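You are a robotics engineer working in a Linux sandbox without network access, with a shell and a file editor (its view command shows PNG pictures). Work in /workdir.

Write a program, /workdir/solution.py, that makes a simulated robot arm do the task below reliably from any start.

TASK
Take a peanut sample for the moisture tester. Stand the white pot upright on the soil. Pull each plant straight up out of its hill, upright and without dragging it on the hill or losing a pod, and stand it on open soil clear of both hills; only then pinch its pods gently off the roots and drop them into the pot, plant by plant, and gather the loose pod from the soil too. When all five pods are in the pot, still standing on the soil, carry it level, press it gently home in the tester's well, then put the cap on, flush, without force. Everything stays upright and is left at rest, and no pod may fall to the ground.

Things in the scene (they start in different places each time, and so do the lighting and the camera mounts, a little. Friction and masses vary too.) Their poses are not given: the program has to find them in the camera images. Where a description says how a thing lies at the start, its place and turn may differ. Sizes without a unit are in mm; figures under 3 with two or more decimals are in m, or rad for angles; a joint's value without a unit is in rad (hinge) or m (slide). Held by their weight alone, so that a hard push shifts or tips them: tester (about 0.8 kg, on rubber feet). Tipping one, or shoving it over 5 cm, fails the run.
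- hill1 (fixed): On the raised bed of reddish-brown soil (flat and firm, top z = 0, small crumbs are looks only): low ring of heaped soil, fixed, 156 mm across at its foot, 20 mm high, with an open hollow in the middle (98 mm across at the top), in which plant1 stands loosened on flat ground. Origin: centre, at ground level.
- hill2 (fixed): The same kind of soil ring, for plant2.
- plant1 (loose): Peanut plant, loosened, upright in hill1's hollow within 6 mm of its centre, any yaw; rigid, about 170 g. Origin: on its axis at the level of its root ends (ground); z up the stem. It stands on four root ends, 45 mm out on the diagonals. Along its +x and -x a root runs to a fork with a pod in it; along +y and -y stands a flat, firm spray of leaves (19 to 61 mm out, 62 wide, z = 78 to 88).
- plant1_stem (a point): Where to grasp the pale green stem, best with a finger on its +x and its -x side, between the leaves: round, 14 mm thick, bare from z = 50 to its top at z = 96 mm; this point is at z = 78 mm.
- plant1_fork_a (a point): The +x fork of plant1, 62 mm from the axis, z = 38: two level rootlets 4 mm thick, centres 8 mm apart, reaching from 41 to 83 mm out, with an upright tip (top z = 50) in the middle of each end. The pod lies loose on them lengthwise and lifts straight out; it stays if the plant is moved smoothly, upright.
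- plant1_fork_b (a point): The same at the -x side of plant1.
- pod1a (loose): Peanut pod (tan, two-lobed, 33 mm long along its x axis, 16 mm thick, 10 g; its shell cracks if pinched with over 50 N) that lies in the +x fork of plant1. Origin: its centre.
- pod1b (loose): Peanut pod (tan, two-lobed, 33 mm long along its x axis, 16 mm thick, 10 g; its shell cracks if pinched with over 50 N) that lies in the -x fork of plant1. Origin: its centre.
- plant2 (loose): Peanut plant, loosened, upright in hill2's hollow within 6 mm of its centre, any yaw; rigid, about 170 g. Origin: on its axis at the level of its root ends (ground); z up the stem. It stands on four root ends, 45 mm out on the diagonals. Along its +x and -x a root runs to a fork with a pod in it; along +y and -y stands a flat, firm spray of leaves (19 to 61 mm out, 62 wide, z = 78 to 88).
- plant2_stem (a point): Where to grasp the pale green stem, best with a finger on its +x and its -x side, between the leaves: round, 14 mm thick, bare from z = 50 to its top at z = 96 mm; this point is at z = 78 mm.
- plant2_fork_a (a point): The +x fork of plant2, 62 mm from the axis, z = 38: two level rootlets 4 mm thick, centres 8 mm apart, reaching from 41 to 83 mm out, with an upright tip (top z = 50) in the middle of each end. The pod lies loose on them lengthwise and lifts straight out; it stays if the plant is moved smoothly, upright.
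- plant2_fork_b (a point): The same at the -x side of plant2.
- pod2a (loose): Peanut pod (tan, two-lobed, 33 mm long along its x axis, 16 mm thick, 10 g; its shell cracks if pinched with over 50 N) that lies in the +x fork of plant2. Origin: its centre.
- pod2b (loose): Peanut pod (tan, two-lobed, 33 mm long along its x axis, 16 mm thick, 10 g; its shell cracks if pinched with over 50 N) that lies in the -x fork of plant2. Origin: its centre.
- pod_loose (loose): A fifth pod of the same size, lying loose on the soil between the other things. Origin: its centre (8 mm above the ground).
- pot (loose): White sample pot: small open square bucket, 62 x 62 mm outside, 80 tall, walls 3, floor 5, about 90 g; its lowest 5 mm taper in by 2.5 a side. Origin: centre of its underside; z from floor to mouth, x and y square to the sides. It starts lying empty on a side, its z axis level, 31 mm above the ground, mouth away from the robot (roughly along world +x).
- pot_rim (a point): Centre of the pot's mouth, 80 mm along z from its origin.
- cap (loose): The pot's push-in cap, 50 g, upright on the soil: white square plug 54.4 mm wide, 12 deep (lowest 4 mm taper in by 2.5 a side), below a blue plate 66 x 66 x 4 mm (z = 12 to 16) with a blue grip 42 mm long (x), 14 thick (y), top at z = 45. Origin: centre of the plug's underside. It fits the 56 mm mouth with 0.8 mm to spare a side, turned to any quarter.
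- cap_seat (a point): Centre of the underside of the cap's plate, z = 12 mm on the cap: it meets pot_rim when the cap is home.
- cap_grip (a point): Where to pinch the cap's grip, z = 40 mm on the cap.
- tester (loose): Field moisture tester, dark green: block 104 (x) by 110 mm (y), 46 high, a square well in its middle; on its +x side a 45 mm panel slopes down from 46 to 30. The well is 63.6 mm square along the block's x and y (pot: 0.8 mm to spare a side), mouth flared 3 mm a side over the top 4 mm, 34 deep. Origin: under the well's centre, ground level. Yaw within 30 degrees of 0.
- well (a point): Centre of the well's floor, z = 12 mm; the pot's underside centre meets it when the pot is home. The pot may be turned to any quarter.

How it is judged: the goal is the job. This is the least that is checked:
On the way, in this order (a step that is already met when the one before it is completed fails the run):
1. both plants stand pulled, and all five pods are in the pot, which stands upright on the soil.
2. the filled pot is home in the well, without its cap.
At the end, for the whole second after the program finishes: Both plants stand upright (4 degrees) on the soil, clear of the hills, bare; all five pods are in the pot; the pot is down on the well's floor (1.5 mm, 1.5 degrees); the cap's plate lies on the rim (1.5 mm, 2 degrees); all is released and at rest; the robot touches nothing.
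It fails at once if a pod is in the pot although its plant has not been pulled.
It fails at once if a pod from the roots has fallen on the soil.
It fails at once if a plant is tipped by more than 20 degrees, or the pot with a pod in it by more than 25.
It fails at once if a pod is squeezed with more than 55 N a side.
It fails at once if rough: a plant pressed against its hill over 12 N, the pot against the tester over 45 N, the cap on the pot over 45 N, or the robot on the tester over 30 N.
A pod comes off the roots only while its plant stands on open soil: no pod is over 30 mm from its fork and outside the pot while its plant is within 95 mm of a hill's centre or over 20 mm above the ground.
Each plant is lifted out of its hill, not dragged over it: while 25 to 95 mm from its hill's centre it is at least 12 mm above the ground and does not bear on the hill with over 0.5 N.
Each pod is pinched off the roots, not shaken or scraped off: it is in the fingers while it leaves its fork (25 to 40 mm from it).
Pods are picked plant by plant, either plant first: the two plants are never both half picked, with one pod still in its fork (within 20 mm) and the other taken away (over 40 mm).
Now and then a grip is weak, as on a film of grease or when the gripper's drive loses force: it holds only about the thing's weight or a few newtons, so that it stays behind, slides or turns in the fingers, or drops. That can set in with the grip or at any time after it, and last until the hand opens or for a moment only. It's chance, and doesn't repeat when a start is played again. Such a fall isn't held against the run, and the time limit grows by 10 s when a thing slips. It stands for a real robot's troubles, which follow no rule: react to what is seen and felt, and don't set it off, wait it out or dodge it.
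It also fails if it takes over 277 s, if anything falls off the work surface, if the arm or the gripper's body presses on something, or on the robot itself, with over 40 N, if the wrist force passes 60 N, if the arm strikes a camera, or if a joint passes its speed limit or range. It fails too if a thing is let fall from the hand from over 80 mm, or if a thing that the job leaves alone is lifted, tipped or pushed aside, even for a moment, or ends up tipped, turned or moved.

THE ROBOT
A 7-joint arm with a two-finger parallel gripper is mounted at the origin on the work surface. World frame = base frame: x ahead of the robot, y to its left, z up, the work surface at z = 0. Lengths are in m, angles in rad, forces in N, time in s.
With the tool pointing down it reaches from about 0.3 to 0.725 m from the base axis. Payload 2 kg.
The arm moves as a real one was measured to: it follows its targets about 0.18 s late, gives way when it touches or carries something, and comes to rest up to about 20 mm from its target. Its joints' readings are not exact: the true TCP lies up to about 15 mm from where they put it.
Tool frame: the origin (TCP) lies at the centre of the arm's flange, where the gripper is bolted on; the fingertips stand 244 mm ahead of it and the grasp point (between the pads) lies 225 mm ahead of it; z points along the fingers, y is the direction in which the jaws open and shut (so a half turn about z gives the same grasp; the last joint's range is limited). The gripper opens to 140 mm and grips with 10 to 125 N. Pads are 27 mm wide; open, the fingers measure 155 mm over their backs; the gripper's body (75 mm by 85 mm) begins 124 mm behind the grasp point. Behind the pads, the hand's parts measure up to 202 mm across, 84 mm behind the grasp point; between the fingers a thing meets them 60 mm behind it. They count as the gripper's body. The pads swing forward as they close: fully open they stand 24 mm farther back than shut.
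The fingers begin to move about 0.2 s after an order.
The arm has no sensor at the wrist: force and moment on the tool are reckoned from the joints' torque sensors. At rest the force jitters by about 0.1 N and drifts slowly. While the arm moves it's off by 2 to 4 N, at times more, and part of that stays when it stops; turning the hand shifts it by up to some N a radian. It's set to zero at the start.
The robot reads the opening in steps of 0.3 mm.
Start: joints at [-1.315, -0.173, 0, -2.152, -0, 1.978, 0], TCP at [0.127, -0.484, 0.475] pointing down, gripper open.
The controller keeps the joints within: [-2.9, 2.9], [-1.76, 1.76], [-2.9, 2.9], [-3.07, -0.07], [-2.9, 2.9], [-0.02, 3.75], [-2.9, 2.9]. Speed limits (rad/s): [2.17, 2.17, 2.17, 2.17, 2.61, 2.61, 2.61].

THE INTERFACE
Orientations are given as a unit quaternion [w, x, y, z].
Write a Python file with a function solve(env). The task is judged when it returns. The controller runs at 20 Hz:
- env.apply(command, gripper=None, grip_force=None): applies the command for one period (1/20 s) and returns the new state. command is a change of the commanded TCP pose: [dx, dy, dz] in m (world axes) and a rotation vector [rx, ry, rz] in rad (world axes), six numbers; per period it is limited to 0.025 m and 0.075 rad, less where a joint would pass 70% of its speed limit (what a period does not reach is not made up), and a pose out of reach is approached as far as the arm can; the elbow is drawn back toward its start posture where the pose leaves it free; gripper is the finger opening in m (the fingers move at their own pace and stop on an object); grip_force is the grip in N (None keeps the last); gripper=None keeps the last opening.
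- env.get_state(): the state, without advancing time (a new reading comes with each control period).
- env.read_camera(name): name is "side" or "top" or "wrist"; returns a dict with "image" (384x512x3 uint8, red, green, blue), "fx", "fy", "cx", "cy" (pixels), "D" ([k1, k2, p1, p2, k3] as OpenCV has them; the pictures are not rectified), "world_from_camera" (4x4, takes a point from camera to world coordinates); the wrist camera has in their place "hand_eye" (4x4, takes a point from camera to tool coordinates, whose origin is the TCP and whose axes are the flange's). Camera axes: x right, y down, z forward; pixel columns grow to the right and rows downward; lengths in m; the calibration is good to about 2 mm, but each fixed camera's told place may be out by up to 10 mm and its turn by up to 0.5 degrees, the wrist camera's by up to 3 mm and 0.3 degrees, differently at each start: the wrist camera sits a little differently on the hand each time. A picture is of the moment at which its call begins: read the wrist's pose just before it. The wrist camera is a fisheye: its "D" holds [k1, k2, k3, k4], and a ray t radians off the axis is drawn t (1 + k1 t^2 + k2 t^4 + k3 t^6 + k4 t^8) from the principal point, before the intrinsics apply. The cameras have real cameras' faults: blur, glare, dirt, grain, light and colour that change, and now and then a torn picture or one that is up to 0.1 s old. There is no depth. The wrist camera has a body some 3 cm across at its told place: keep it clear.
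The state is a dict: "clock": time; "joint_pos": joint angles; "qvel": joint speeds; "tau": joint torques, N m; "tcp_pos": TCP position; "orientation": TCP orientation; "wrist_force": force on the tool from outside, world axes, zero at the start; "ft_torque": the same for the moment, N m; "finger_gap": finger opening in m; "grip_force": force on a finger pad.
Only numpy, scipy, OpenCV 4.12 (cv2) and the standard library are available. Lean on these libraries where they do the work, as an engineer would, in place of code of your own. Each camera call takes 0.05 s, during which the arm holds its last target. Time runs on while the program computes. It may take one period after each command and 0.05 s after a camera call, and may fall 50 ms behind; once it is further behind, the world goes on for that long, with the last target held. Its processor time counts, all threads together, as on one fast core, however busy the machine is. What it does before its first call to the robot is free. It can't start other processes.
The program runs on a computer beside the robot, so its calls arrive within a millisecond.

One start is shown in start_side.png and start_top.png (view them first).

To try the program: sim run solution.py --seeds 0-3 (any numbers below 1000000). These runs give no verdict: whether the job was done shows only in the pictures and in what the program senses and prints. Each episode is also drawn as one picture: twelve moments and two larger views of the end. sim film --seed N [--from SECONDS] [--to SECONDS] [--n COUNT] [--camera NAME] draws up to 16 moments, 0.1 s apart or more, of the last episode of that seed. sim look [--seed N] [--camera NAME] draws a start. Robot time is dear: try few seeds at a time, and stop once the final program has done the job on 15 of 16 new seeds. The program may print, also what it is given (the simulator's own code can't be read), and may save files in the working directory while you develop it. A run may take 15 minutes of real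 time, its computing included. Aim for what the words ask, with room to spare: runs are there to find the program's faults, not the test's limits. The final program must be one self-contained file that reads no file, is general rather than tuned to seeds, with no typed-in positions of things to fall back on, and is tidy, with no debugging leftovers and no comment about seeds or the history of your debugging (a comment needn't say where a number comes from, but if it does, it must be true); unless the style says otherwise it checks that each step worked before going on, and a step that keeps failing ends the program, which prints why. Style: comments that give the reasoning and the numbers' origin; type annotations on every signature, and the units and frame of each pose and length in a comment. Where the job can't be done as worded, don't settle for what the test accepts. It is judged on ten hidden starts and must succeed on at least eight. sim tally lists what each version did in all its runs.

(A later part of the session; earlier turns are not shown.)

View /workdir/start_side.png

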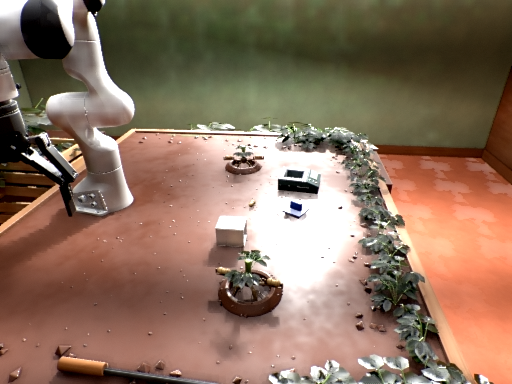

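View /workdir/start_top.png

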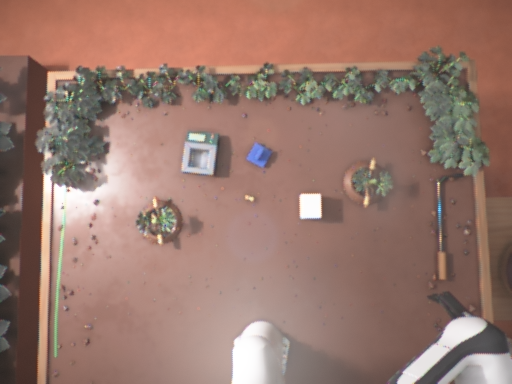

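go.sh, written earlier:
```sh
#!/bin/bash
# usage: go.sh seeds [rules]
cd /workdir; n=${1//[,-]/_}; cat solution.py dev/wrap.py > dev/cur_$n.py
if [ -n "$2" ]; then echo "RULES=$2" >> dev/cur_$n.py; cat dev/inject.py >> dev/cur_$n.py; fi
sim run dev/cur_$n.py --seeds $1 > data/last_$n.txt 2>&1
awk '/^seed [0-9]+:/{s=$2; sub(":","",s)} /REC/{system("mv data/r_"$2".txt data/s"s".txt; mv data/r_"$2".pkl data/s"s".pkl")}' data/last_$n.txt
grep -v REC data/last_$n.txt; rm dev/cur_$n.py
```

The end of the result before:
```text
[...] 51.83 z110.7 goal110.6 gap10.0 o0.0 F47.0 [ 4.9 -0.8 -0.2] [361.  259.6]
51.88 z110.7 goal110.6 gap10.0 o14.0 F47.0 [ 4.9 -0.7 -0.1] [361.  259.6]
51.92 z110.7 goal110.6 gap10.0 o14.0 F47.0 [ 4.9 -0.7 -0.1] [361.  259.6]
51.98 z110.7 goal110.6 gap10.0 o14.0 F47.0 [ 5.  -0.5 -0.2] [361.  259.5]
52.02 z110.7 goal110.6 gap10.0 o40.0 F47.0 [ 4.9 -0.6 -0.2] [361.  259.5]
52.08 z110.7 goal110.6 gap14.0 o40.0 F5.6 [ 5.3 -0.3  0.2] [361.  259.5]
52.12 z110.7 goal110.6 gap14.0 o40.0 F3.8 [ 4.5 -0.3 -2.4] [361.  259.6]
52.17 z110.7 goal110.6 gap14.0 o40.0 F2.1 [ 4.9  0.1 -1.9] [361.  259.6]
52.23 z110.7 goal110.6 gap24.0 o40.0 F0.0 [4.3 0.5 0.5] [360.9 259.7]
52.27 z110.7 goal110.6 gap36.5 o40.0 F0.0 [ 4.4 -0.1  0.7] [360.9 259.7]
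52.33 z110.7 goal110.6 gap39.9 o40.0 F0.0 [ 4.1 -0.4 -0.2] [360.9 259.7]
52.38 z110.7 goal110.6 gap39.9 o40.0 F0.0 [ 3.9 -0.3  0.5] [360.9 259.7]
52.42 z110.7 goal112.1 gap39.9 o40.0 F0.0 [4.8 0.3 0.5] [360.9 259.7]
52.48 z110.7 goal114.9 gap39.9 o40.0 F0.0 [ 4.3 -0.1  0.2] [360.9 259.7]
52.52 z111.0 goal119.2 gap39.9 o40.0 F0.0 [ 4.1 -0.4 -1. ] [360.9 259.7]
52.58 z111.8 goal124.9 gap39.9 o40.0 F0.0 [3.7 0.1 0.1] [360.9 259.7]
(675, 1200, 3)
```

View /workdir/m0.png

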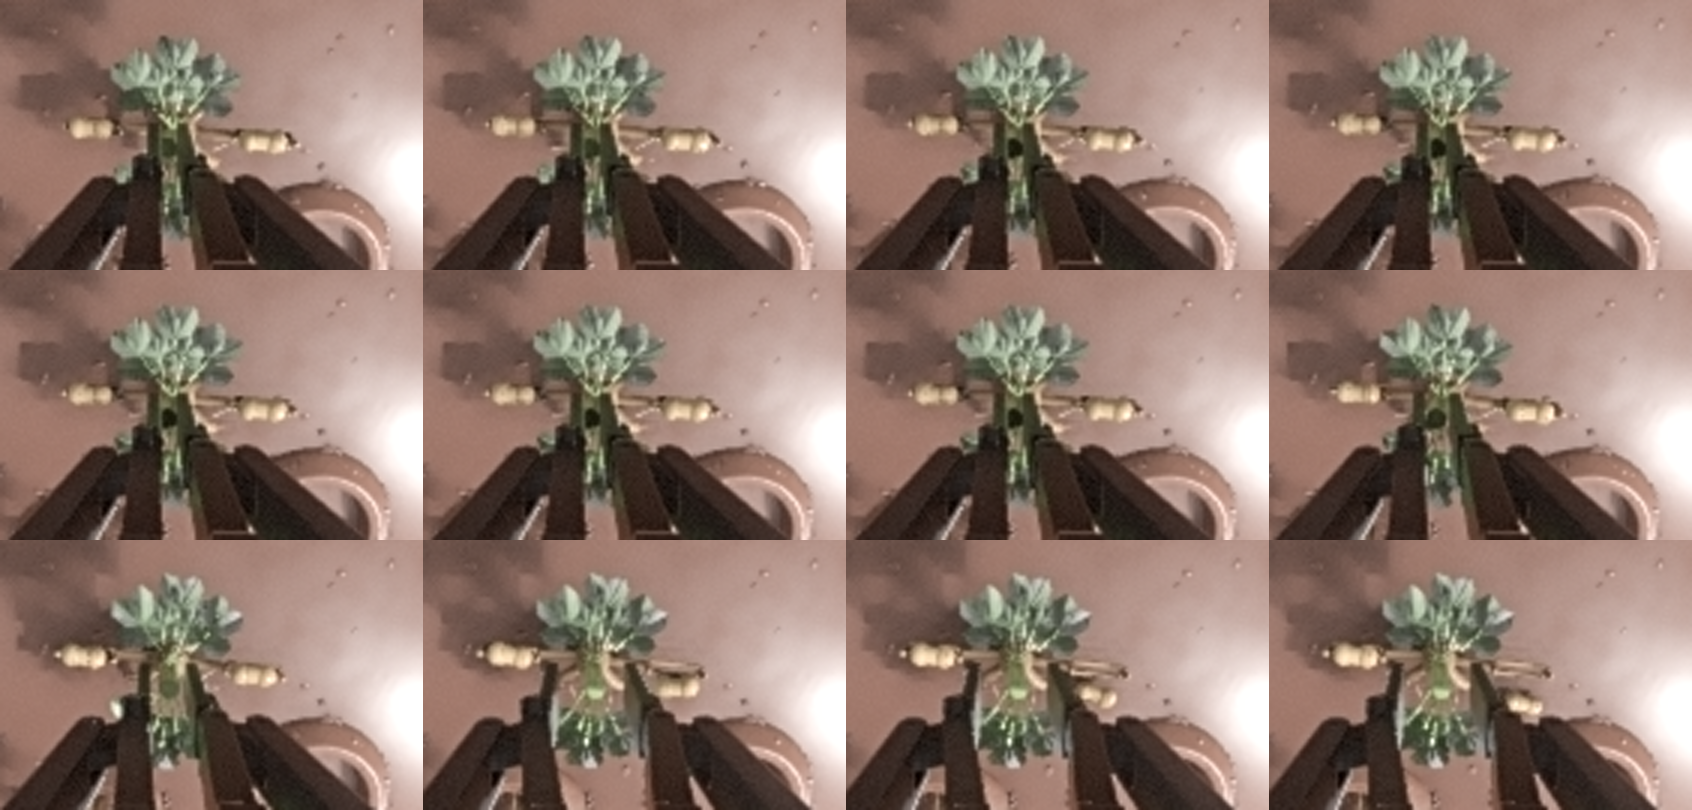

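```bash
cd /workdir && cat > dev/p23.py <<'EOF'
import sys; sys.path.insert(0,'dev')
from ed import Ed
e=Ed()
e.between('    def release(self','\n\n# ----','''    def release(self, opening: float, ease: float = 0.004) -> None:
        """Open to an opening (m), the first part of the way (m) at only 30 mm/s."""
        self.weight, self.opening = 0.0, self.gap
        for _ in range(round(ease / 0.0015)):
            self.opening = min(self.opening + 0.0015, opening)
            self.wait(TICK)
        self.opening = opening
        self.wait(0.3 + max(0.0, opening - self.gap) / FINGER_SPEED)
''')
e.rep('''        self.load = None
        self.arm.release(opening)
''','''        # A plant that has tilted in the fingers must settle against them, or it rocks and throws a pod.
        plant = self.load is not None and self.load.thing in self.plants
        self.load = None
        self.arm.release(opening, opening - self.arm.gap if plant else 0.004)
''')
e.rep('''        # 2 mm tells a pod''','''        if self.arm.gap > grip.gap + 0.002:
            self.arm.wait(0.6)  # a thing met askew takes a moment to turn square
        # 2 mm tells a pod''')
e.save()
EOF
python3 dev/p23.py; python3 -m pyflakes solution.py 2>&1 | head; awk 'length>120{print FILENAME":"FNR": "length}' solution.py; python3 - <<'EOF'
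import ast,re
src=open('/workdir/solution.py').read(); t=ast.parse(src)
for n in ast.walk(t):
    if isinstance(n,ast.FunctionDef):
        if n.returns is None or any(a.annotation is None and a.arg!='self' for a in n.args.args+n.args.kwonlyargs): print('annot',n.name)
        if not ast.get_docstring(n): print('nodoc',n.name,n.lineno)
names=[n.name for n in ast.walk(t) if isinstance(n,(ast.FunctionDef,ast.ClassDef))]+[x.id for n in t.body if isinstance(n,ast.Assign) for tt in n.targets for x in ast.walk(tt) if isinstance(x,ast.Name)]
print([n for n in names if len(re.findall(r'\b'+n+r'\b',src))<2])
EOF
sed -n 905,1420p solution.py
```

```text
solution.py:1276: 122
solution.py:1286: 122
solution.py:1385: 124
nodoc wrap 85
nodoc yaw_of 89
nodoc pot_shape 383
nodoc lying_pot_shape 388
nodoc merit 535
nodoc intrinsics 671
nodoc solve 1618
nodoc polar 119
nodoc __init__ 187
nodoc gap 204
nodoc wait 242
nodoc placed 613
nodoc errors 616
nodoc __init__ 678
nodoc top 688
nodoc under 819
nodoc claim 822
nodoc __init__ 931
nodoc run 943
nodoc harvest 955
nodoc report 975
nodoc others 978
nodoc accept 1028
nodoc weak 1116
nodoc move_plant 1415
nodoc load_tester 1591
nodoc put_cap_on 1605
nodoc errors 735
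nodoc fit 1013
nodoc watch 1093
nodoc cost 1100
nodoc watch 1197
nodoc fits 1322
[]
FORK_GRIP = Grip(quarters(0.011, (0, 2)), 0.0142, 0.034, 15.0, 0.1)
# A pod that has fallen close to something can be taken by one lobe, or askew.
SOIL_GRIP = Grip([pose(X * along, skew) @ hand for along in (0, 0.008, -0.008) for skew in (0, 0.4, -0.4)
                  for hand in quarters(0.0135, (0, 2))], 0.0142, 0.036, 15.0, 0.1)
# The fingertips end at z = 46 mm on the pot, 12 mm above the tester when the pot is home.
POT_GRIP = Grip(quarters(0.062), 0.0607, 0.084, 40.0, 1.4)
LYING_GRIP = Grip(quarters(0.044, (0, 2)), 0.061, 0.08, 40.0, 0.9)
CAP_GRIP = Grip(quarters(0.04, (0, 2)), 0.012, 0.036, 40.0, 0.5)


class Slid(Setback):
    """The thing is still between the fingers, but lower down."""


@dataclass
class Load:
    """What the hand holds."""
    thing: Thing
    grip: Grip
    place: Array  # the thing's pose in the hand frame
    outline: Shape | None = None  # its edges as the camera saw them before it was lifted
    score: float = 0.0  # how clear that outline was when last seen in its place
    askew: bool = False  # whether it has shifted too far for the camera to follow


class Job:
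    def __init__(self, env: Any) -> None:
        self.arm = Arm(env)
        self.eyes = Eyes(self.arm)
        rough = rough_layout(self.eyes.top())
        self.pot = Thing("pot", lying_pot_shape, LYING_POT_BLOCKS, rough["pot"])
        self.cap = Thing("cap", cap_shape, CAP_BLOCKS, rough["cap"])
        self.tester = Thing("tester", tester_shape, TESTER_BLOCKS, rough["tester"])
        self.plants = [Thing(name, plant_shape, PLANT_BLOCKS, rough[name]) for name in ("plant 1", "plant 2")]
        self.hills: list[Thing] = []
        self.things = [self.cap, self.tester, self.pot, *self.plants]  # all that can be in the way
        self.load: Load | None = None

    def run(self) -> None:
        loose = self.survey()
        self.attempt("stand the pot up", self.stand_pot)
        # The plant far out to one side has the fewest places to go, so it is first; the loose pod
        # then goes, which frees the middle of the bed for the other.
        near, far = sorted(self.plants, key=lambda plant: apart(plant.place, self.pot.place))
        self.harvest(far)
        self.attempt("gather the loose pod", partial(self.gather, loose))
        self.harvest(near)
        self.attempt("put the pot in the tester", self.load_tester)
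        self.attempt("put the cap on", self.put_cap_on)

    def harvest(self, plant: Thing) -> None:
        self.attempt(f"pull {plant.name}", partial(self.pull, plant))
        for fork in (0, 1):
            pod = Thing("pod", pod_shape, POD_BLOCKS, plant.place @ FORKS[fork], fork=(plant, fork))
            self.attempt(f"pick pod {fork + 1} of {plant.name}", partial(self.gather, pod))
            plant.shape = partial(plant_shape, picked=fork + 1)

    def attempt(self, what: str, step: Callable[[], None]) -> None:
        """Try a step until it works; after a setback, empty the hand first."""
        for _ in range(TRIES):
            try:
                step()
            except Setback as setback:
                self.report(f"setback: {setback}")
                self.empty_hand()
            else:
                self.report(f"done: {what}")
                return
        raise Failure(f"could not {what} in {TRIES} tries")

    def report(self, news: str) -> None:
        print(f"{self.arm.state['clock']:.1f} s: {news}")

    def others(self, *left_out: Thing) -> list[Thing]:
        return [thing for thing in self.things if thing not in left_out]

    def effort(self, hand: Array) -> float:
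        """Cost (rad) of turning the wrist to a world hand pose, dearer near the last joint's stops."""
        now, then = (wrap(yaw_of(frame) - bearing(frame)) for frame in (self.arm.goal, hand))
        return abs(then - now) + 0.3 * abs(then) + 5 * max(0.0, abs(then) - 2.2)

    # ------------------------------------------------------------------------------------ looking

    def look_from(self, hand: Array) -> View:
        """A wrist view from a world hand pose, with the empty fingers opened out of the way."""
        self.arm.opening = WIDE
        self.arm.move(hand)
        self.arm.settle(0.004)
        return self.eyes.wrist()

    def look_over(self, place: Array, z: float, turn: float = 0.0, aside: float = 0.0) -> View:
        """A view of a world pose from a hand at height z (m), turned (rad) and moved aside (m)."""
        side = bearing(place)
        # Going on past the thing keeps it clear of the fingers in the picture.
        spot = transform(pose(yaw=side), np.array([norm(place[:2, 3]) + 0.02 + 0.25 * abs(aside), aside, 0]))
        spot *= np.clip(norm(spot), 0.36, 0.64) / norm(spot)
        return self.look_from(down(spot + z * Z, side + turn))

    def look_round(self, place: Array, aside: float = 0.06) -> list[View]:
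        """Two views of a world pose from some way (m) to either side of it."""
        return [self.look_over(place, 0.19, aside=way) for way in (-aside, aside)]

    def measure(self, thing: Thing, view: View, shapes: Sequence[Shape], turn: float = 0.07, reach: float = 0.01,
                **options: float) -> list[View]:
        """Update a thing's pose, within a turn (rad) and reach (m), and return the views used.

        If the fit is poor, search wider; then look from other sides, as glare moves with the camera.
        """
        def fit(some: Sequence[View], turn: float, reach: float) -> Fit:
            return max((locate(some, shape, turns(thing.place, turn), reach, **options) for shape in shapes), key=merit)

        views, wider = [view], (max(turn, 0.5), max(reach, 0.02))
        found = fit(views, turn, reach)
        if found.quality < SURE and wider != (turn, reach):
            found = max(found, fit(views, *wider), key=merit)
        for side in (1.4, -1.4):
            if found.quality < SURE:
                views.append(self.look_over(thing.place, 0.15, side))
                found = max(found, fit(views[-1:], *wider), fit(views, *wider), key=merit)
        self.accept(thing, found)
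        return views

    @staticmethod
    def accept(thing: Thing, found: Fit, least: float = FAIR) -> None:
        thing.lost = found.quality < least
        if thing.lost:
            raise Setback(f"the {thing.name} is not to be seen where it should be")
        thing.place = found.place

    def aim(self, thing: Thing, hand: Array) -> None:
        """Measure a thing from above a world hand pose, where the arm's last errors are the same."""
        view = self.look_from(down((*hand[:2, 3], max(TRAVEL, hand[2, 3] + 0.055)), yaw_of(hand)))
        # A level thing's height is known better than the picture tells it.
        propped = tilt_of(thing.place) > 0
        self.measure(thing, view, [thing.shape], height=0.001 * propped, lean=0.03 * propped)

    def find_again(self, thing: Thing, levels: Sequence[float], reach: float, step: float) -> None:
        """Find a dropped thing within about reach (m), in steps (m): level at one of some heights (m), or propped."""
        views = self.look_round(thing.place)
        starts = [start for z in levels for start in turns(upright(thing.place, z), np.pi / 2, 30 * step)]
        for window in (reach, 2 * reach):
            found = level_or_propped(views, thing.shape, locate(views, thing.shape, starts, window, step=step))
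            if found.quality > SURE:
                break
        self.accept(thing, found)

    def survey(self) -> Thing:
        """Sweep over the things, calibrate on them, and return the loose pod."""
        own = {thing: self.look_over(thing.place, SURVEY)
               for thing in sorted(self.things, key=lambda thing: bearing(thing.place))}
        # Low, turned views tell a tilt of the hand from a shift of the things.
        views = [*own.values(), self.look_over(self.cap.place, TRAVEL, 0.8), self.look_over(self.pot.place, TRAVEL)]
        self.eyes.find_mount(views[::2])
        self.eyes.relay(views)

        sightings, shift = [], np.zeros(3)
        for thing in self.things:
            # The cap comes first and cannot be mistaken; its shift corrects the top camera for the rest.
            start = thing.place = nudged(thing.place, shift)
            self.measure(thing, own[thing], [thing.shape], {self.tester: 0.2, self.pot: 1.1}.get(thing, np.pi / 2),
                         0.045 if thing is self.cap else 0.039, height=0.008,
                         step=0.003 if thing in self.plants else 0.004)
            if thing is self.cap:
                shift = (thing.place - start)[:3, 3] * (1, 1, 0)
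            for view in views:
                if shows(view, thing.place) and apart(view.camera, thing.place) < 0.3:
                    seen = locate([view], thing.shape, [thing.place], 0.012, height=0.008)
                    if seen.quality > SURE:
                        sightings.append((view, thing, match(view, thing.shape, seen.place, 2.5)))
        if len(sightings) < 4:
            raise Failure("too few clear views to calibrate the arm")
        self.eyes.calibrate(sightings)
        self.eyes.relay(views)
        for thing in self.things:
            thing.place = locate([own[thing]], thing.shape, [upright(thing.place)], 0.01).place

        self.hills = [Thing("hill", None, HILL_BLOCKS, plant.place) for plant in self.plants]
        self.things += self.hills
        found = find_pod(views, self.things)
        self.things.append(Thing("loose pod", pod_shape, POD_BLOCKS, found.place, lost=found.quality < POD_SURE))
        return self.things[-1]

    # ----------------------------------------------------------------------------------- handling

    def blocked(self) -> Callable[[], None]:
        """A watch that ends a move when the hand runs onto something; the force is up to 4 N off."""
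        zero = self.arm.lift

        def watch() -> None:
            if self.arm.lift - zero > 10:
                raise Setback("the hand met something on its way down")
        return watch

    def choose(self, thing: Thing, grip: Grip, obstacles: Sequence[Thing]) -> Array:
        """The hand pose (thing's frame) with room for the fingers, and then the plainest and handiest."""
        def cost(local: Array) -> float:
            hand = thing.place @ local
            odd = abs(local[0, 3]) / 0.008 + abs(np.sin(2 * yaw_of(local)))
            return 0.001 * self.effort(hand) + 0.003 * odd - min(hand_room(hand, grip.opening, obstacles), 0.01)

        for local in sorted(grip.hands, key=cost):
            if reachable(thing.place @ local):
                return local
        raise Failure(f"the {thing.name} is out of reach")

    def take(self, thing: Thing, grip: Grip) -> None:
        """Choose a grasp, look, and grasp."""
        local = self.choose(thing, grip, self.others(thing))
        self.aim(thing, thing.place @ local)
        self.grasp(thing, local, grip)

    def weak(self, grip: Grip) -> bool:
        return self.arm.state["grip_force"] < 0.5 * grip.force

    def grasp(self, thing: Thing, local: Array, grip: Grip) -> None:
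        """Come in along the fingers to a hand pose (thing's frame) and close on the thing."""
        hand = thing.place @ local
        self.arm.opening = grip.opening
        self.arm.move(backed_off(hand, TRAVEL - 0.005))
        self.arm.settle(0.002)
        self.arm.wait(max(0.0, self.arm.gap - grip.opening - 0.03) / FINGER_SPEED)
        watch = self.blocked()
        self.arm.move(hand, 0.11, watch=watch)
        self.arm.settle(watch=watch)
        self.arm.close(grip.gap, grip.force)
        if self.arm.gap > grip.gap - 0.002 and self.weak(grip):
            self.report(f"the grip on the {thing.name} is weak; taking hold again")
            self.arm.release(grip.opening)
            self.arm.close(grip.gap, grip.force)
        if self.arm.gap > grip.gap + 0.002:
            self.arm.wait(0.6)  # a thing met askew takes a moment to turn square
        # 2 mm tells a pod from the bare rootlets under it.
        if not -0.002 < self.arm.gap - grip.gap < 0.006:
            thing.lost = True
            raise Setback(f"the fingers closed to {self.arm.gap * 1000:.0f} mm on the {thing.name}")
        held = inv(self.arm.hand()) @ thing.place
        held[1, 3] = inv(local)[1, 3]  # the jaws have centred it
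        self.load, self.arm.weight = Load(thing, grip, held), grip.weight

    def let_go(self, opening: float) -> None:
        """Open to an opening (m) and draw back along the fingers to the travelling height."""
        # A plant that has tilted in the fingers must settle against them, or it rocks and throws a pod.
        plant = self.load is not None and self.load.thing in self.plants
        self.load = None
        self.arm.release(opening, opening - self.arm.gap if plant else 0.004)
        self.arm.move(backed_off(self.arm.goal, TRAVEL), 0.2)

    def feel(self) -> None:
        """Keep track of the thing in the hand, and raise a setback if the fingers have shut without it."""
        load = self.load
        if self.arm.gap < load.grip.gap - 0.004:
            self.load, load.thing.lost = None, True
            raise Setback(f"the {load.thing.name} slipped out of the fingers")
        load.thing.place = self.arm.hand() @ load.place

    def view_load(self, still: bool) -> View:
        """A wrist view with the camera's pose given in the hand frame."""
        view = self.eyes.wrist(still)
        view.camera = inv(HAND) @ self.eyes.mount
        return view

    def see_slide(self) -> None:
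        """Raise a setback if the camera sees that the thing has moved in the fingers.

        In recorded pictures the best slide scored at most 1.05 times no slide when the thing was held
        fast, and 1.2 times or more when it was 12 mm lower; a change of background cost the outline
        less than half of its score.  A second picture rules out a torn one.
        """
        load = self.load
        if load.askew:
            return
        slides = np.arange(0, 0.042, 0.002)[:, None] * Z
        for _ in range(2):
            scores = scan([self.view_load(False)], load.outline, load.place, slides, blur=1.0, half=20.0)
            best, gone = int(scores.argmax()), scores.max() < 0.4 * load.score
            if not gone and (best < 3 or scores[best] < 1.2 * scores[:2].max()):
                load.score = max(scores.max(), 0.9 * load.score)
                return
        if not gone:
            load.place = nudged(load.place, slides[best])
            raise Slid(f"the {load.thing.name} slid {slides[best, 2] * 1000:.0f} mm in the fingers")
        load.askew = True
        if load.thing not in self.plants:
            raise Setback(f"the {load.thing.name} has shifted in the fingers")
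        # A plant must not be left on its hill, so it goes on as if it hung by the very top of its stem.
        load.place = at_height(load.place, fingertip(self.arm.gap) - HAND[2, 3] + 0.096)
        raise Slid(f"{load.thing.name} has slid far down the fingers")

    def carry(self, place: Array, speed: float) -> None:
        """Bring the thing in the hand to a world pose, looking at it every 0.3 s."""
        looked = self.arm.state["clock"]

        def watch() -> None:
            nonlocal looked
            self.feel()
            if self.arm.state["clock"] > looked + 0.24:
                self.see_slide()
                looked = self.arm.state["clock"]

        self.arm.move(place @ inv(self.load.place), speed, 0.9, watch)
        self.arm.settle(0.003, self.feel)
        self.see_slide()

    def carry_over(self, place: Array, speed: float) -> None:
        """Lift the thing in the hand straight up to a world pose's height, then carry it there.

        A slide or a weak grip during the lift is a setback, as the thing can be put back.  Further on
        there may be nowhere to put it, so after a slide it is lifted again and carried on.
        """
        load = self.load
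        load.outline = load.outline or traced(self.view_load(True), load.thing.shape, load.place)
        self.carry(upright(load.thing.place, place[2, 3]), min(speed, 0.1))
        if self.over_soil(load.thing) and self.weak(load.grip):
            raise Setback(f"the grip on the {load.thing.name} has gone weak")
        legs = [place]
        for _ in range(2 * TRIES):
            try:
                for leg in legs:
                    self.carry(leg, speed)
                return
            except Slid as slid:
                self.report(str(slid))
                self.arm.halt()
                legs = [upright(self.arm.goal @ load.place, place[2, 3]), place]
        raise Setback(f"the {load.thing.name} keeps sliding")

    def set_down(self, margin: float = 0.006) -> None:
        """Lower the thing in the hand, by feel from a margin (m) above the soil, and let go.

        It may hang 30 mm higher than is thought, if the worst was assumed after a slide.
        """
        load = self.load
        excess = max(0.0, (self.arm.goal @ load.place)[2, 3] - margin)
        self.arm.move(nudged(self.arm.goal, -excess * Z), 0.1, watch=self.feel)
        self.arm.press(self.arm.goal[2, 3] - margin - 0.03, 3.0)
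        load.thing.place = upright(self.arm.hand() @ load.place)
        self.let_go(load.grip.opening)

    def spot_near(self, thing: Thing) -> Array:
        """The nearest world point (m) on open soil with room for the pot or the cap and the fingers."""
        spots = open_soil(0.37)
        spots = spots[clearance(spots, self.others(thing)) > 0.075]
        return spots[np.argmin(norm(spots - thing.place[:3, 3], axis=1))]

    def over_soil(self, thing: Thing) -> bool:
        """Whether a thing can be put straight down: a plant stands even on a hill, the rest need flat soil."""
        return thing in self.plants or clearance(thing.place[:3, 3] * (1, 1, 0), self.others(thing)) > 0.045

    def empty_hand(self) -> None:
        """After a setback, put down what is still in the fingers, and draw back."""
        self.arm.halt()
        load = self.load
        if load:
            thing = load.thing
            thing.lost = True
            try:
                self.arm.wait(0.3)  # if it has just dropped, the fingers take this long to shut
                self.feel()
                if not self.over_soil(thing):
                    height = 0.112 if thing is self.cap else 0.062
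                    self.carry_over(pose(self.spot_near(thing) + height * Z, yaw_of(thing.place)), 0.15)
                self.set_down(0.04)
                return
            except Setback as setback:
                self.report(f"setback: {setback}")
                self.arm.halt()
        self.let_go(min(self.arm.gap + 0.02, WIDE))

    # ------------------------------------------------------------------------------------ the pot

    def find_pot(self, levels: Sequence[float], reach: float) -> None:
        """Find the pot within about reach (m) of where it was: lying, propped, or standing at one of some heights (m)."""
        last = self.pot.place
        near = pose(last[:3, 3] * (1, 1, 0), np.arctan2(-last[0, 1], last[1, 1]))  # its y axis stays level
        views = self.look_round(near)
        starts = [start for z in levels for start in turns(at_height(near, z), np.pi / 4, 0.12)]
        for window in (reach, 2 * reach):
            standing = level_or_propped(views, pot_shape, locate(views, pot_shape, starts, window, step=0.005))
            lying = locate(views, lying_pot_shape, turns(near, np.pi / 2, 0.12), window, step=0.005)
            # End for end it differs only by its taper, and it seldom tumbles so far.
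            reverse = locate(views, lying_pot_shape, [nudged(lying.place, turn=np.pi * Z)], 0.006)
            lying = level_or_propped(views, lying_pot_shape, reverse if reverse.quality > 1.15 * lying.quality else lying)
            best = max(standing, lying, key=merit)
            if best.quality > POT_SURE:
                break
        self.accept(self.pot, best, POT_SURE)
        self.pot.shape, self.pot.blocks = ((pot_shape, POT_BLOCKS) if best is standing
                                           else (lying_pot_shape, LYING_POT_BLOCKS))

    def find_filled_pot(self, levels: Sequence[float]) -> None:
        """Find the pot, at one of some heights (m), once there may be pods in it."""
        self.find_pot(levels, 0.05)
        if self.pot.shape is not pot_shape:
            raise Failure("the filled pot has fallen over")

    def shift_pot(self, height: float) -> None:
        """Carry the standing pot at a height (m) to the nearest open soil."""
        self.take(self.pot, POT_GRIP)
        self.carry_over(pose(self.spot_near(self.pot) + height * Z, yaw_of(self.pot.place)), 0.1)
        self.set_down()

    def plan_standing(self) -> tuple[Array, Array] | None:
        """A slanted hand pose on the lying pot (its frame) and a world pose to stand it at, if any.

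        The hand turns a quarter with the pot, so it starts leaning one way and ends leaning the other.
        """
        others = self.others(self.pot)
        spots = open_soil(0.4)
        spots = spots[clearance(spots, others) > 0.085]
        # The filled pot is the worst thing to drop, so its way to the tester should be short and
        # open; and the soil round the hills is wanted for the plants.
        ways = spots + np.linspace(0, 1, 12)[:, None, None] * (self.tester.place[:3, 3] - spots)
        cost = (norm(spots - self.tester.place[:3, 3], axis=1)
                + 0.35 * sum(norm(spots - hill.place[:3, 3], axis=1) for hill in self.hills)
                + 5 * np.maximum(0.06 - clearance(ways, self.others(self.pot, self.tester)).min(0), 0)
                + 2 * np.maximum(0.17 - clearance(spots, self.hills), 0))

        def fits(hand: Array, room: float) -> bool:
            return (hand_room(hand, LYING_GRIP.opening, others) > room and reachable(hand)
                    and reachable(backed_off(hand, TRAVEL)))

        for lean in (0.78, 0.62):
            local = down((0.002, 0, 0.033), 0, lean)  # the pads' corners stay 10 mm off the soil
            if fits(self.pot.place @ local, 0.01):
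                for spot in spots[np.argsort(cost)[:40]]:
                    for turn in (0, 0.5, -0.5, 1.0, -1.0):
                        place = pose(spot, np.arctan2(spot[1], spot[0]) + turn)
                        if fits(place @ inv(LYING) @ local, 0.02):
                            return local, place
        return None

    def staging(self) -> Array:
        """A world pose on open soil where the lying pot, mouth outward, is easy to turn."""
        others = self.others(self.pot)
        spots = open_soil(0.39)
        spots = spots[norm(spots, axis=1) < 0.45]
        behind = spots * (1 + 0.07 / norm(spots, axis=1, keepdims=True))  # under the leaning hand
        room = np.minimum(clearance(spots, others), clearance(behind, others) + 0.02)
        spot = spots[np.argmax(np.minimum(room, 0.11) - 0.05 * norm(spots - self.pot.place[:3, 3], axis=1))]
        return pose(spot, np.arctan2(spot[1], spot[0]))

    def swing_pot(self, end: Array) -> None:
        """Bring the empty pot to just above a world hand pose, as low as will clear the other things."""
        points = np.vstack([transform(self.load.place @ LYING, POT_CORNERS),
                            transform(inv(HAND), np.vstack(finger_parts(self.arm.gap)))])
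        for z in (0.075, 0.1, 0.13, 0.165):
            way = arc_between(at_height(self.arm.goal, z), at_height(end, z), np.linspace(0, 1, 30))
            if clearance(np.array([transform(hand, points) for hand in way]), self.others(self.pot)).min() > 0.02:
                break
        for hand, speed in ((way[0], 0.15), (way[-1], 0.3), (nudged(end, 0.015 * Z), 0.15)):
            self.arm.move(hand, speed, 1.0, self.feel)
        self.arm.settle(0.003, self.feel)

    def stand_pot(self) -> None:
        """See to it that the pot stands level on open soil."""
        if self.pot.lost:
            self.find_pot([0.0], 0.12)
        if self.pot.shape is lying_pot_shape:
            self.turn_pot()
        if tilt_of(self.pot.place) > 0 or clearance(self.pot.place[:3, 3] * (1, 1, 0), self.others(self.pot)) < 0.06:
            self.shift_pot(0.062)

    def turn_pot(self) -> None:
        """Turn the lying pot upright."""
        plan = self.plan_standing() if tilt_of(self.pot.place) == 0 else None
        if plan is None:
            # Too far out, hemmed in or propped for the slanted grasp: first move it with a grasp from above.
            self.take(self.pot, LYING_GRIP)
            self.swing_pot(self.staging() @ inv(self.load.place))
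            self.set_down()
            plan = self.plan_standing()
        if plan is None:
            raise Setback("there is no room to turn the pot")
        local, place = plan
        self.aim(self.pot, self.pot.place @ local)
        self.grasp(self.pot, local, LYING_GRIP)
        self.swing_pot(place @ inv(self.load.place @ LYING))
        self.load.place = self.load.place @ LYING
        self.set_down(0.015)
        # It may have turned in the fingers unnoticed, and be lying again.
        view = self.look_from(at_height(min((self.pot.place @ local for local in POT_GRIP.hands), key=self.effort), TRAVEL))
        found = locate([view], pot_shape, turns(self.pot.place, 0.07), 0.012)
        if found.quality > POT_SURE:
            self.pot.place, self.pot.shape, self.pot.blocks = found.place, pot_shape, POT_BLOCKS
        else:
            self.find_pot([0.0], 0.06)
        if self.pot.shape is not pot_shape:
            raise Setback("the pot is not standing")

    # --------------------------------------------------------------------------- plants and pods

    def plan_plant(self, plant: Thing, heights: Sequence[float]) -> Array:
        """A world pose above open soil for a plant, at the lowest of some heights (m) with a clear way."""
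        others = self.others(plant)
        spots = open_soil(0.37)
        spots = spots[clearance(spots, others) > 0.105]  # its forks reach 85 mm
        lane = np.linspace(self.pot.place[:3, 3], self.tester.place[:3, 3], 8)
        cost = (norm(spots - plant.place[:3, 3], axis=1) + 0.3 * norm(spots - self.pot.place[:3, 3], axis=1)
                + 3 * np.maximum(0.15 - norm(spots[:, None] - lane, axis=2).min(1), 0)
                + 3 * np.maximum(0.13 - clearance(spots, [self.pot]), 0))
        start = down(plant.place[:3, 3], yaw_of(plant.place))
        tall = [thing for thing in others if thing.shape is not pod_shape]
        for height in heights:
            for spot in spots[np.argsort(cost)[:120]]:
                way = arc_between(start, down(spot, yaw_of(start)), np.linspace(0.1, 1, 16))
                points = np.array([transform(upright(at, height), PLANT_POINTS) for at in way])
                if clearance(points, tall).min() > 0.012:
                    return pose(spot + Z * height, yaw_of(start))
        raise Failure(f"there is no open soil for {plant.name}")

    def move_plant(self, plant: Thing, heights: Sequence[float]) -> None:
        place = self.plan_plant(plant, heights)
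        self.take(plant, STEM_GRIP)
        self.carry_over(place, 0.11)
        self.set_down()
```

```bash
cd /workdir && cat > dev/p24.py <<'EOF'
import sys; sys.path.insert(0,'dev')
from ed import Ed
e=Ed()
e.rep('''fast, and 1.2 times or more when it was 12 mm lower; a change of background cost the outline
        less than half of its score.  A second picture rules out a torn one.''','''fast, and 1.2 times or more when it was 12 mm lower.  Light and background change the score only
        gradually, so an outline that is suddenly gone has moved.  A second picture rules out a torn one.''')
e.rep('''"""Find the pot within about reach (m) of where it was: lying, propped, or standing at one of some heights (m)."""''',
 '''"""Find the pot within about reach (m): lying, propped, or standing at one of some world heights (m)."""''')
e.rep('''            lying = level_or_propped(views, lying_pot_shape, reverse if reverse.quality > 1.15 * lying.quality else lying)
            best = max(standing, lying, key=merit)
''','''            lying = reverse if reverse.quality > 1.15 * lying.quality else lying
            best = max(standing, level_or_propped(views, lying_pot_shape, lying), key=merit)
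''')
e.rep('''        view = self.look_from(at_height(min((self.pot.place @ local for local in POT_GRIP.hands), key=self.effort), TRAVEL))
''','''        view = self.look_from(min((self.pot.place @ local for local in quarters(TRAVEL)), key=self.effort))
''')
def doc(sig,text):
    ind=' '*(len(sig)-len(sig.lstrip())+4); e.rep(sig+'\n',sig+'\n'+ind+'"""'+text+'"""\n')
doc('def wrap(angle: float) -> float:','An angle (rad) brought within -pi to pi.')
doc('def yaw_of(frame: Array) -> float:',"Direction (rad) of a pose's x axis about the outer z axis.")
doc('def pot_shape(eye: Array) -> Array:','The outline and both edges of the rim.')
doc('def lying_pot_shape(eye: Array) -> Array:','The outline and the upper side, in the frame that LYING is given in.')
doc('def intrinsics(shot: dict[str, Any]) -> Array:',"A picture's pinhole matrix (px).")
doc('    def gap(self) -> float:',"The fingers' opening (m), as read.")
doc('    def top(self) -> View:','A top view: the median of five pictures, which drops torn ones and most grain.')
doc('    def wait(self, seconds: float) -> None:','Hold still, leaving the joints to their friction.')
doc('        self.load: Load | None = None'.replace('        self.load: Load | None = None','    def harvest(self, plant: Thing) -> None:'),'Pull a plant and put both its pods in the pot.')
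doc('    def accept(thing: Thing, found: Fit, least: float = FAIR) -> None:',"Make a fit the thing's world pose; if its quality is below the least, the thing is lost.")
doc('    def weak(self, grip: Grip) -> bool:',"Whether the gripper's drive has lost force; a sound one reads within some 10% of the order.")
doc('    def move_plant(self, plant: Thing, heights: Sequence[float]) -> None:','Carry a plant to open soil, its root ends at one of some world heights (m).')
doc('    def load_tester(self) -> None:','Carry the filled pot to the tester and press it home.')
doc('    def put_cap_on(self) -> None:','Carry the cap to the pot in the well and press it flush.')
doc('def solve(env: Any) -> None:','Do the job, or print why it was given up.')
e.rep('''class Job:
''','''class Job:
    """The steps of the task, and what is known of the scene."""

''')
e.rep('''    def under(pixel: Array, z: float) -> Array:
''','''    def under(pixel: Array, z: float) -> Array:
        """The world pose on the soil below what a pixel shows at height z (m)."""
''')
e.rep('''radius: float, middle: Vector = (0, 0, 0)) -> None:
''','''radius: float, middle: Vector = (0, 0, 0)) -> None:
        """Note a thing's world pose, and look for no other within a radius (m) of its middle (m, its frame)."""
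''')
e.rep('''        def fits(hand: Array, room: float) -> bool:
''','''        def fits(hand: Array, room: float) -> bool:
            """Whether a world hand pose can be reached and left, with some room (m) round the fingers."""
''')
e.save()
e=Ed('dev/inject.py')
e.between("        if s.left<0:","        if s.left>0:","        if s.left<0 and gripper>0: s.left=0\n")
e.rep("        return s.e.apply(c,gripper=gripper,grip_force=grip_force)","        r=s.e.apply(c,gripper=gripper,grip_force=grip_force)\n        return dict(r,grip_force=5.) if s.left<0 else r\n    def get_state(s): r=s.e.get_state(); return dict(r,grip_force=5.) if s.left<0 else r")
e.rep(" s.get_state=e.get_state;","")
e.save()
EOF
python3 dev/p24.py; awk 'length>120{print FILENAME":"FNR": "length}' solution.py; python3 -c "import solution"
(dev/go.sh 4 "[('plant',1,2.3,6)]" > data/o4.txt & dev/go.sh 7 "[('plant',1,0.1,-1),('cap',1,0.3,-1)]" > data/o7.txt & wait); cat data/o4.txt data/o7.txt
```

```text
seed 4: ran (156.57 s, 8.78 s of it while the program computed)
  peaks (forces smoothed over 0.04 s; joint_speed as a share of its limit): {'wrist_N': 11.87, 'joint_speed': 0.61}
  printed:
    37.5 s: done: stand the pot up
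    INJECT plant 46.6
    47.3 s: plant 2 has slid far down the fingers
    53.7 s: done: pull plant 2
    64.3 s: done: pick pod 1 of plant 2
    75.7 s: done: pick pod 2 of plant 2
    86.2 s: done: gather the loose pod
    100.8 s: done: pull plant 1
    110.6 s: done: pick pod 1 of plant 1
    121.3 s: done: pick pod 2 of plant 1
    127.5 s: the grip on the pot is weak; taking hold again
    138.3 s: done: put the pot in the tester
    155.1 s: done: put the cap on
    wall 732 {'cam': 121, 'ncam': 147, 'app': 550}
seed 4 drawn, picture: /workdir/pics/film_24_4.png
1 run
seed 7: ran (179.38 s, 12.63 s of it while the program computed)
  peaks (forces smoothed over 0.04 s; joint_speed as a share of its limit): {'wrist_N': 12.7, 'joint_speed': 0.54}
  printed:
    34.3 s: done: stand the pot up
    INJECT plant 40.9
    42.3 s: setback: the grip on the plant 2 has gone weak
    63.2 s: done: pull plant 2
    73.1 s: done: pick pod 1 of plant 2
    83.4 s: done: pick pod 2 of plant 2
    97.5 s: done: gather the loose pod
    110.7 s: done: pull plant 1
    120.0 s: done: pick pod 1 of plant 1
    128.8 s: done: pick pod 2 of plant 1
    144.7 s: done: put the pot in the tester
    INJECT cap 151.5
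    153.7 s: setback: the grip on the cap has gone weak
    177.9 s: done: put the cap on
    wall 908 {'cam': 166, 'ncam': 195, 'app': 662}
seed 7 drawn, picture: /workdir/pics/film_23_7.png
1 run
```

```bash
cd /workdir && cat > dev/e9.py <<'EOF'
import time
def solve(env):
    for k in range(3):
        t=time.time()
        for _ in range(20): env.apply([0,0,0,0,0,0])
        print('1 s idle',round(time.time()-t,2))
    for n in ('wrist','wrist','top'):
        t=time.time()
        for _ in range(3): env.read_camera(n)
        print(n,round((time.time()-t)/3,2))
EOF
time sim run dev/e9.py --seeds 7; uptime; grep -v slide data/s7.txt | awk '($1>34&&$1<64)||$1>144' | cut -c1-110
```

```text
seed 7: ran (4.75 s)
  peaks (forces smoothed over 0.04 s; joint_speed as a share of its limit): {'wrist_N': 0.04, 'joint_speed': 0.0}
  printed:
    1 s idle 3.51
    1 s idle 3.65
    1 s idle 3.6
    wrist 1.52
    wrist 0.77
    top 0.89
seed 7 drawn, picture: /workdir/pics/film_25_7.png
1 run
 10:06:23 up  2:56,  0 users,  load average: 0.94, 1.46, 1.83
  34.3   locate pot_shape v[8] [361.8 242.    0. ] y91.0 t0.0 q0.76 cpu0.62
  34.3 ## 34.3 s: done: stand the pot up
  34.3 plan_plant [ 460. -180.   38.] y20.2 t0.0 cpu0.01
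  37.7   locate plant_shape v[9] [ 514.7 -364.7    0. ] y19.7 t0.0 q0.51 cpu0.61
  39.6 settle() 0.45s [-0.1 -1.  -0. ] [-0.1  0.2  0.3]
  40.7 close gap 11.7 F 48.6 [ 0.4 -0.2 -0.3] [ 0.3 -0.1  0.3]
  40.7 grasp plant 2 held [ 0.1 -0.  77.7] y-89.7 t0.3
  40.9 ## INJECT plant 40.9
  42.3 ## 42.3 s: setback: the grip on the plant 2 has gone weak
  45.0 press 1.9s thing [ 515.5 -365.1    0.1] y19.7 t0.1
  49.6   locate plant_shape v[15, 16] [ 516.  -364.8    0. ] y20.5 t0.0 q0.57 cpu2.35
  49.6   locate plant_shape v[15, 16] [ 516.6 -365.5    0. ] y20.5 t0.7 q0.59 cpu0.55
  49.6 plan_plant [ 460. -180.   38.] y20.5 t0.0 cpu0.01
  51.9   locate plant_shape v[17] [ 515.7 -364.9    0. ] y19.6 t0.0 q0.50 cpu0.59
  53.8 settle() 0.40s [ 0.1 -0.6  0.2] [-0.2  0.2  0.2]
  54.9 close gap 11.7 F 48.6 [ 0.1 -0.8  0.4] [-0.2  0.2  0.2]
  54.9 grasp plant 2 held [-0.9 -0.  78.4] y-89.8 t0.3
  61.4 press 0.9s thing [ 460.7 -181.6   -0.7] y20.3 t0.2
  63.2 ## 63.2 s: done: pull plant 2
 144.7   locate pot_shape v[79] [432.2 378.9  12. ] y87.5 t0.0 q0.63 cpu0.50
 144.7   locate pot_shape v[79] [429.2 378.5  21. ] y87.6 t0.0 q0.52 cpu0.03
 144.7   locate pot_shape v[79] [435.8 376.7  30. ] y87.0 t0.0 q0.34 cpu0.04
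 144.7   locate pot_shape v[79] [435.7 380.1  42. ] y87.5 t0.0 q0.26 cpu0.04
 144.7 ## 144.7 s: done: put the pot in the tester
 147.2   locate cap_shape v[80] [645.9   2.7   0. ] y-33.2 t0.0 q0.73 cpu0.43
 150.1 settle() 1.05s [ 0.3 -0.1 -1.4] [0.  0.1 0.1]
 151.1 close gap 12.3 F 40.4 [ 0.3  0.5 -1.4] [0.3 0.1 0.1]
 151.1 grasp cap held [ 0.1 -0.  38.6] y0.1 t0.3
 151.5 ## INJECT cap 151.5
 153.7 ## 153.7 s: setback: the grip on the cap has gone weak
 157.3 press 2.0s thing [647.1   3.6   0. ] y-33.2 t0.2
 161.5   locate cap_shape v[90, 91] [647.4   4.8   0. ] y-32.7 t0.0 q0.79 cpu3.81
 161.5   locate cap_shape v[90, 91] [646.9   4.5   2. ] y-32.9 t1.0 q0.81 cpu0.44
 163.7   locate cap_shape v[92] [647.2   4.    0. ] y-32.8 t0.0 q0.72 cpu0.57
 165.9 settle() 0.40s [ 0.6 -0.  -0.5] [-0.2  0.1  0.1]
 166.9 close gap 12.3 F 40.2 [ 0.7 -0.1 -0.3] [-0.2  0.   0.1]
 166.9 grasp cap held [-0.7 -0.  39.7] y0.1 t0.2
 173.2   refine cap_shape [-0.  -0.2 39.7] y0.2 t0.2 q0.30
 174.7 settle() 0.95s [ 0.1 -0.8 -0.7] [-0.1  0.1 -0.2]
 176.1 press 1.4s thing [433.5 378.8  80. ] y-2.7 t0.3
 177.9   locate cap_shape v[114] [433.9 379.2  80. ] y-2.9 t0.0 q0.67 cpu0.52
 177.9   locate cap_shape v[114] [430.3 378.9  89. ] y-3.9 t0.0 q0.50 cpu0.03
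 177.9   locate cap_shape v[114] [430.6 377.5  98. ] y-2.9 t0.0 q0.36 cpu0.03
 177.9   locate cap_shape v[114] [427.9 380.4 110. ] y-2.5 t0.0 q0.36 cpu0.03
 177.9 ## 177.9 s: done: put the cap on

real	0m32.500s
user	0m0.083s
sys	0m0.048s
```

```bash
cd /workdir && python3 - <<'EOF'
import sys; sys.path.insert(0,'dev')
from ed import Ed
e=Ed()
e.rep('''self.weak(load.grip):
            raise Setback(f"the grip''','''self.weak(load.grip):
            self.set_down(0.012)
            raise Setback(f"the grip''')
e.save()
EOF
python3 -c "import solution" && time sim run solution.py --seeds 100-103 | tee data/final_a.txt
```

```text
seed 100: ran (142.95 s, 9.1 s of it while the program computed)
  peaks (forces smoothed over 0.04 s; joint_speed as a share of its limit): {'wrist_N': 13.16, 'joint_speed': 0.54}
  printed:
    33.9 s: done: stand the pot up
    48.7 s: done: pull plant 2
    58.4 s: done: pick pod 1 of plant 2
    67.8 s: done: pick pod 2 of plant 2
    77.4 s: done: gather the loose pod
    90.7 s: done: pull plant 1
    100.4 s: done: pick pod 1 of plant 1
    110.5 s: done: pick pod 2 of plant 1
    127.1 s: done: put the pot in the tester
    141.5 s: done: put the cap on
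seed 101: ran (152.67 s, 8.78 s of it while the program computed)
  peaks (forces smoothed over 0.04 s; joint_speed as a share of its limit): {'wrist_N': 12.74, 'joint_speed': 0.54}
  printed:
    40.5 s: done: stand the pot up
    53.9 s: done: pull plant 2
    63.3 s: done: pick pod 1 of plant 2
    77.0 s: done: pick pod 2 of plant 2
    86.1 s: done: gather the loose pod
    99.6 s: done: pull plant 1
    109.2 s: done: pick pod 1 of plant 1
    118.5 s: done: pick pod 2 of plant 1
    134.7 s: done: put the pot in the tester
    140.6 s: the grip on the cap is weak; taking hold again
    151.2 s: done: put the cap on
seed 102: ran (150.17 s, 8.43 s of it while the program computed)
  peaks (forces smoothed over 0.04 s; joint_speed as a share of its limit): {'wrist_N': 12.66, 'joint_speed': 0.56}
  printed:
    42.0 s: done: stand the pot up
    55.6 s: done: pull plant 1
    65.3 s: done: pick pod 1 of plant 1
    74.1 s: done: pick pod 2 of plant 1
    83.4 s: done: gather the loose pod
    88.2 s: the grip on the plant 2 is weak; taking hold again
    98.2 s: done: pull plant 2
    108.0 s: done: pick pod 1 of plant 2
    117.8 s: done: pick pod 2 of plant 2
    133.9 s: done: put the pot in the tester
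    148.7 s: done: put the cap on
seed 103: ran (154.57 s, 9.07 s of it while the program computed)
  peaks (forces smoothed over 0.04 s; joint_speed as a share of its limit): {'wrist_N': 12.34, 'joint_speed': 0.54}
  printed:
    41.2 s: done: stand the pot up
    55.4 s: done: pull plant 2
    65.4 s: done: pick pod 1 of plant 2
    78.9 s: done: pick pod 2 of plant 2
    88.6 s: done: gather the loose pod
    103.1 s: done: pull plant 1
    112.3 s: done: pick pod 1 of plant 1
    121.2 s: done: pick pod 2 of plant 1
    136.7 s: done: put the pot in the tester
    153.1 s: done: put the cap on
seed 100 drawn, picture: /workdir/pics/film_29_100.png
seed 101 drawn, picture: /workdir/pics/film_29_101.png
seed 102 drawn, picture: /workdir/pics/film_29_102.png
seed 103 drawn, picture: /workdir/pics/film_29_103.png
4 run

real	12m50.697s
user	0m0.097s
sys	0m0.027s
```

View /workdir/pics/film_29_100.png

```bash
cd /workdir && time sim film --seed 100 --from 121 --to 141.5 --n 4 --camera side;  sim film --seed 100 --from 117 --to 127 --n 4 --camera wrist; sim film -h
```

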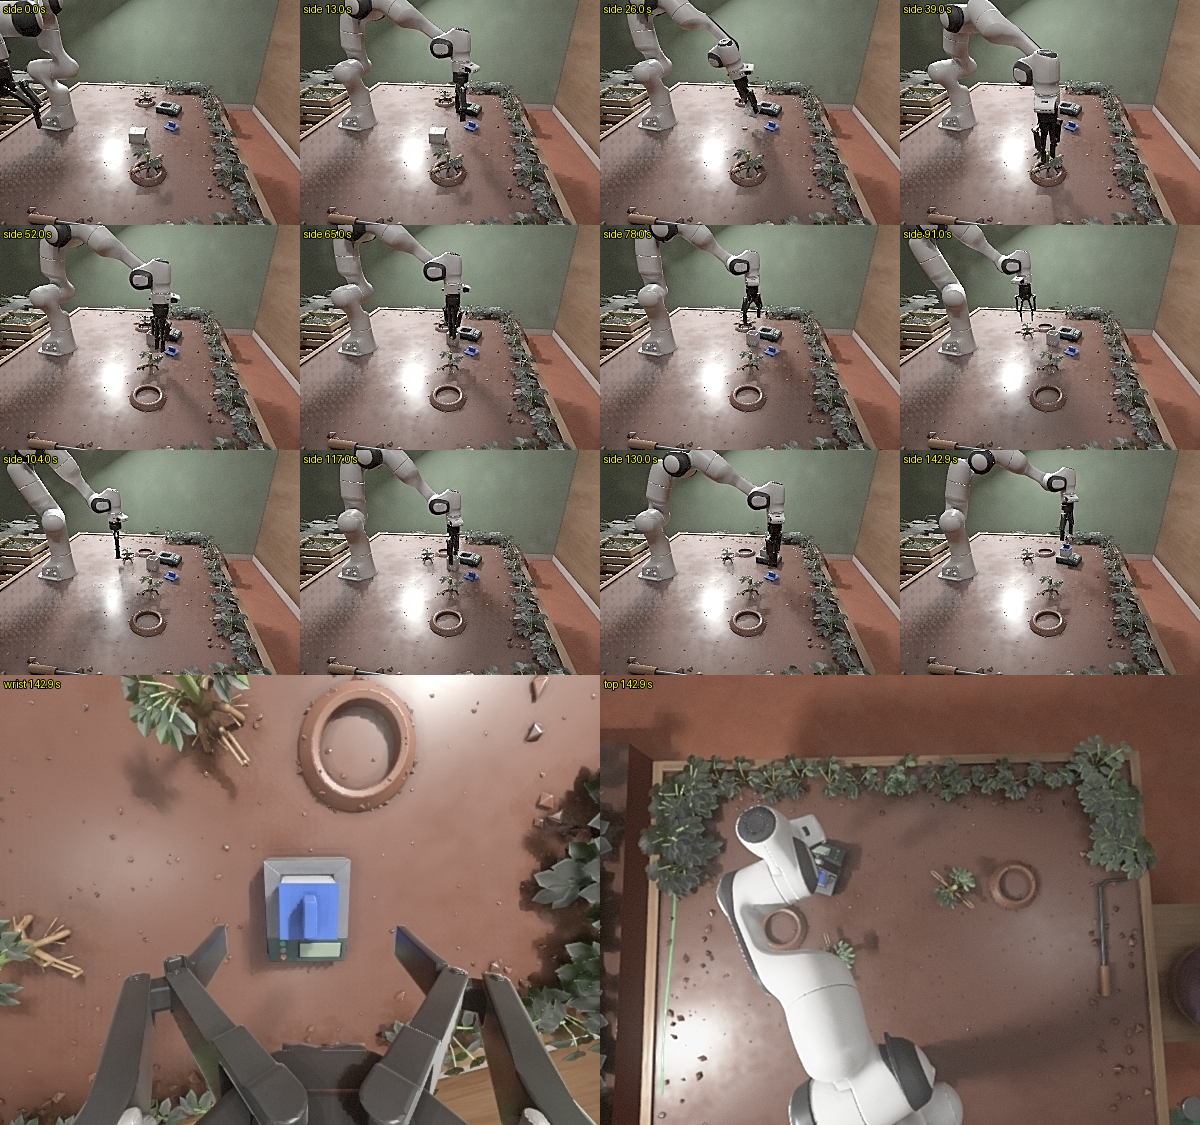

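```text
picture: /workdir/pics/part_3_100.png
picture: /workdir/pics/part_4_100.png
usage: sim film [-h] [--seed SEED] [--from START] [--to STOP] [--n N]
                [--camera CAMERA]

options:
  -h, --help       show this help message and exit
  --seed SEED
  --from START
  --to STOP
  --n N
  --camera CAMERA

real	0m4.754s
user	0m0.104s
sys	0m0.024s
```

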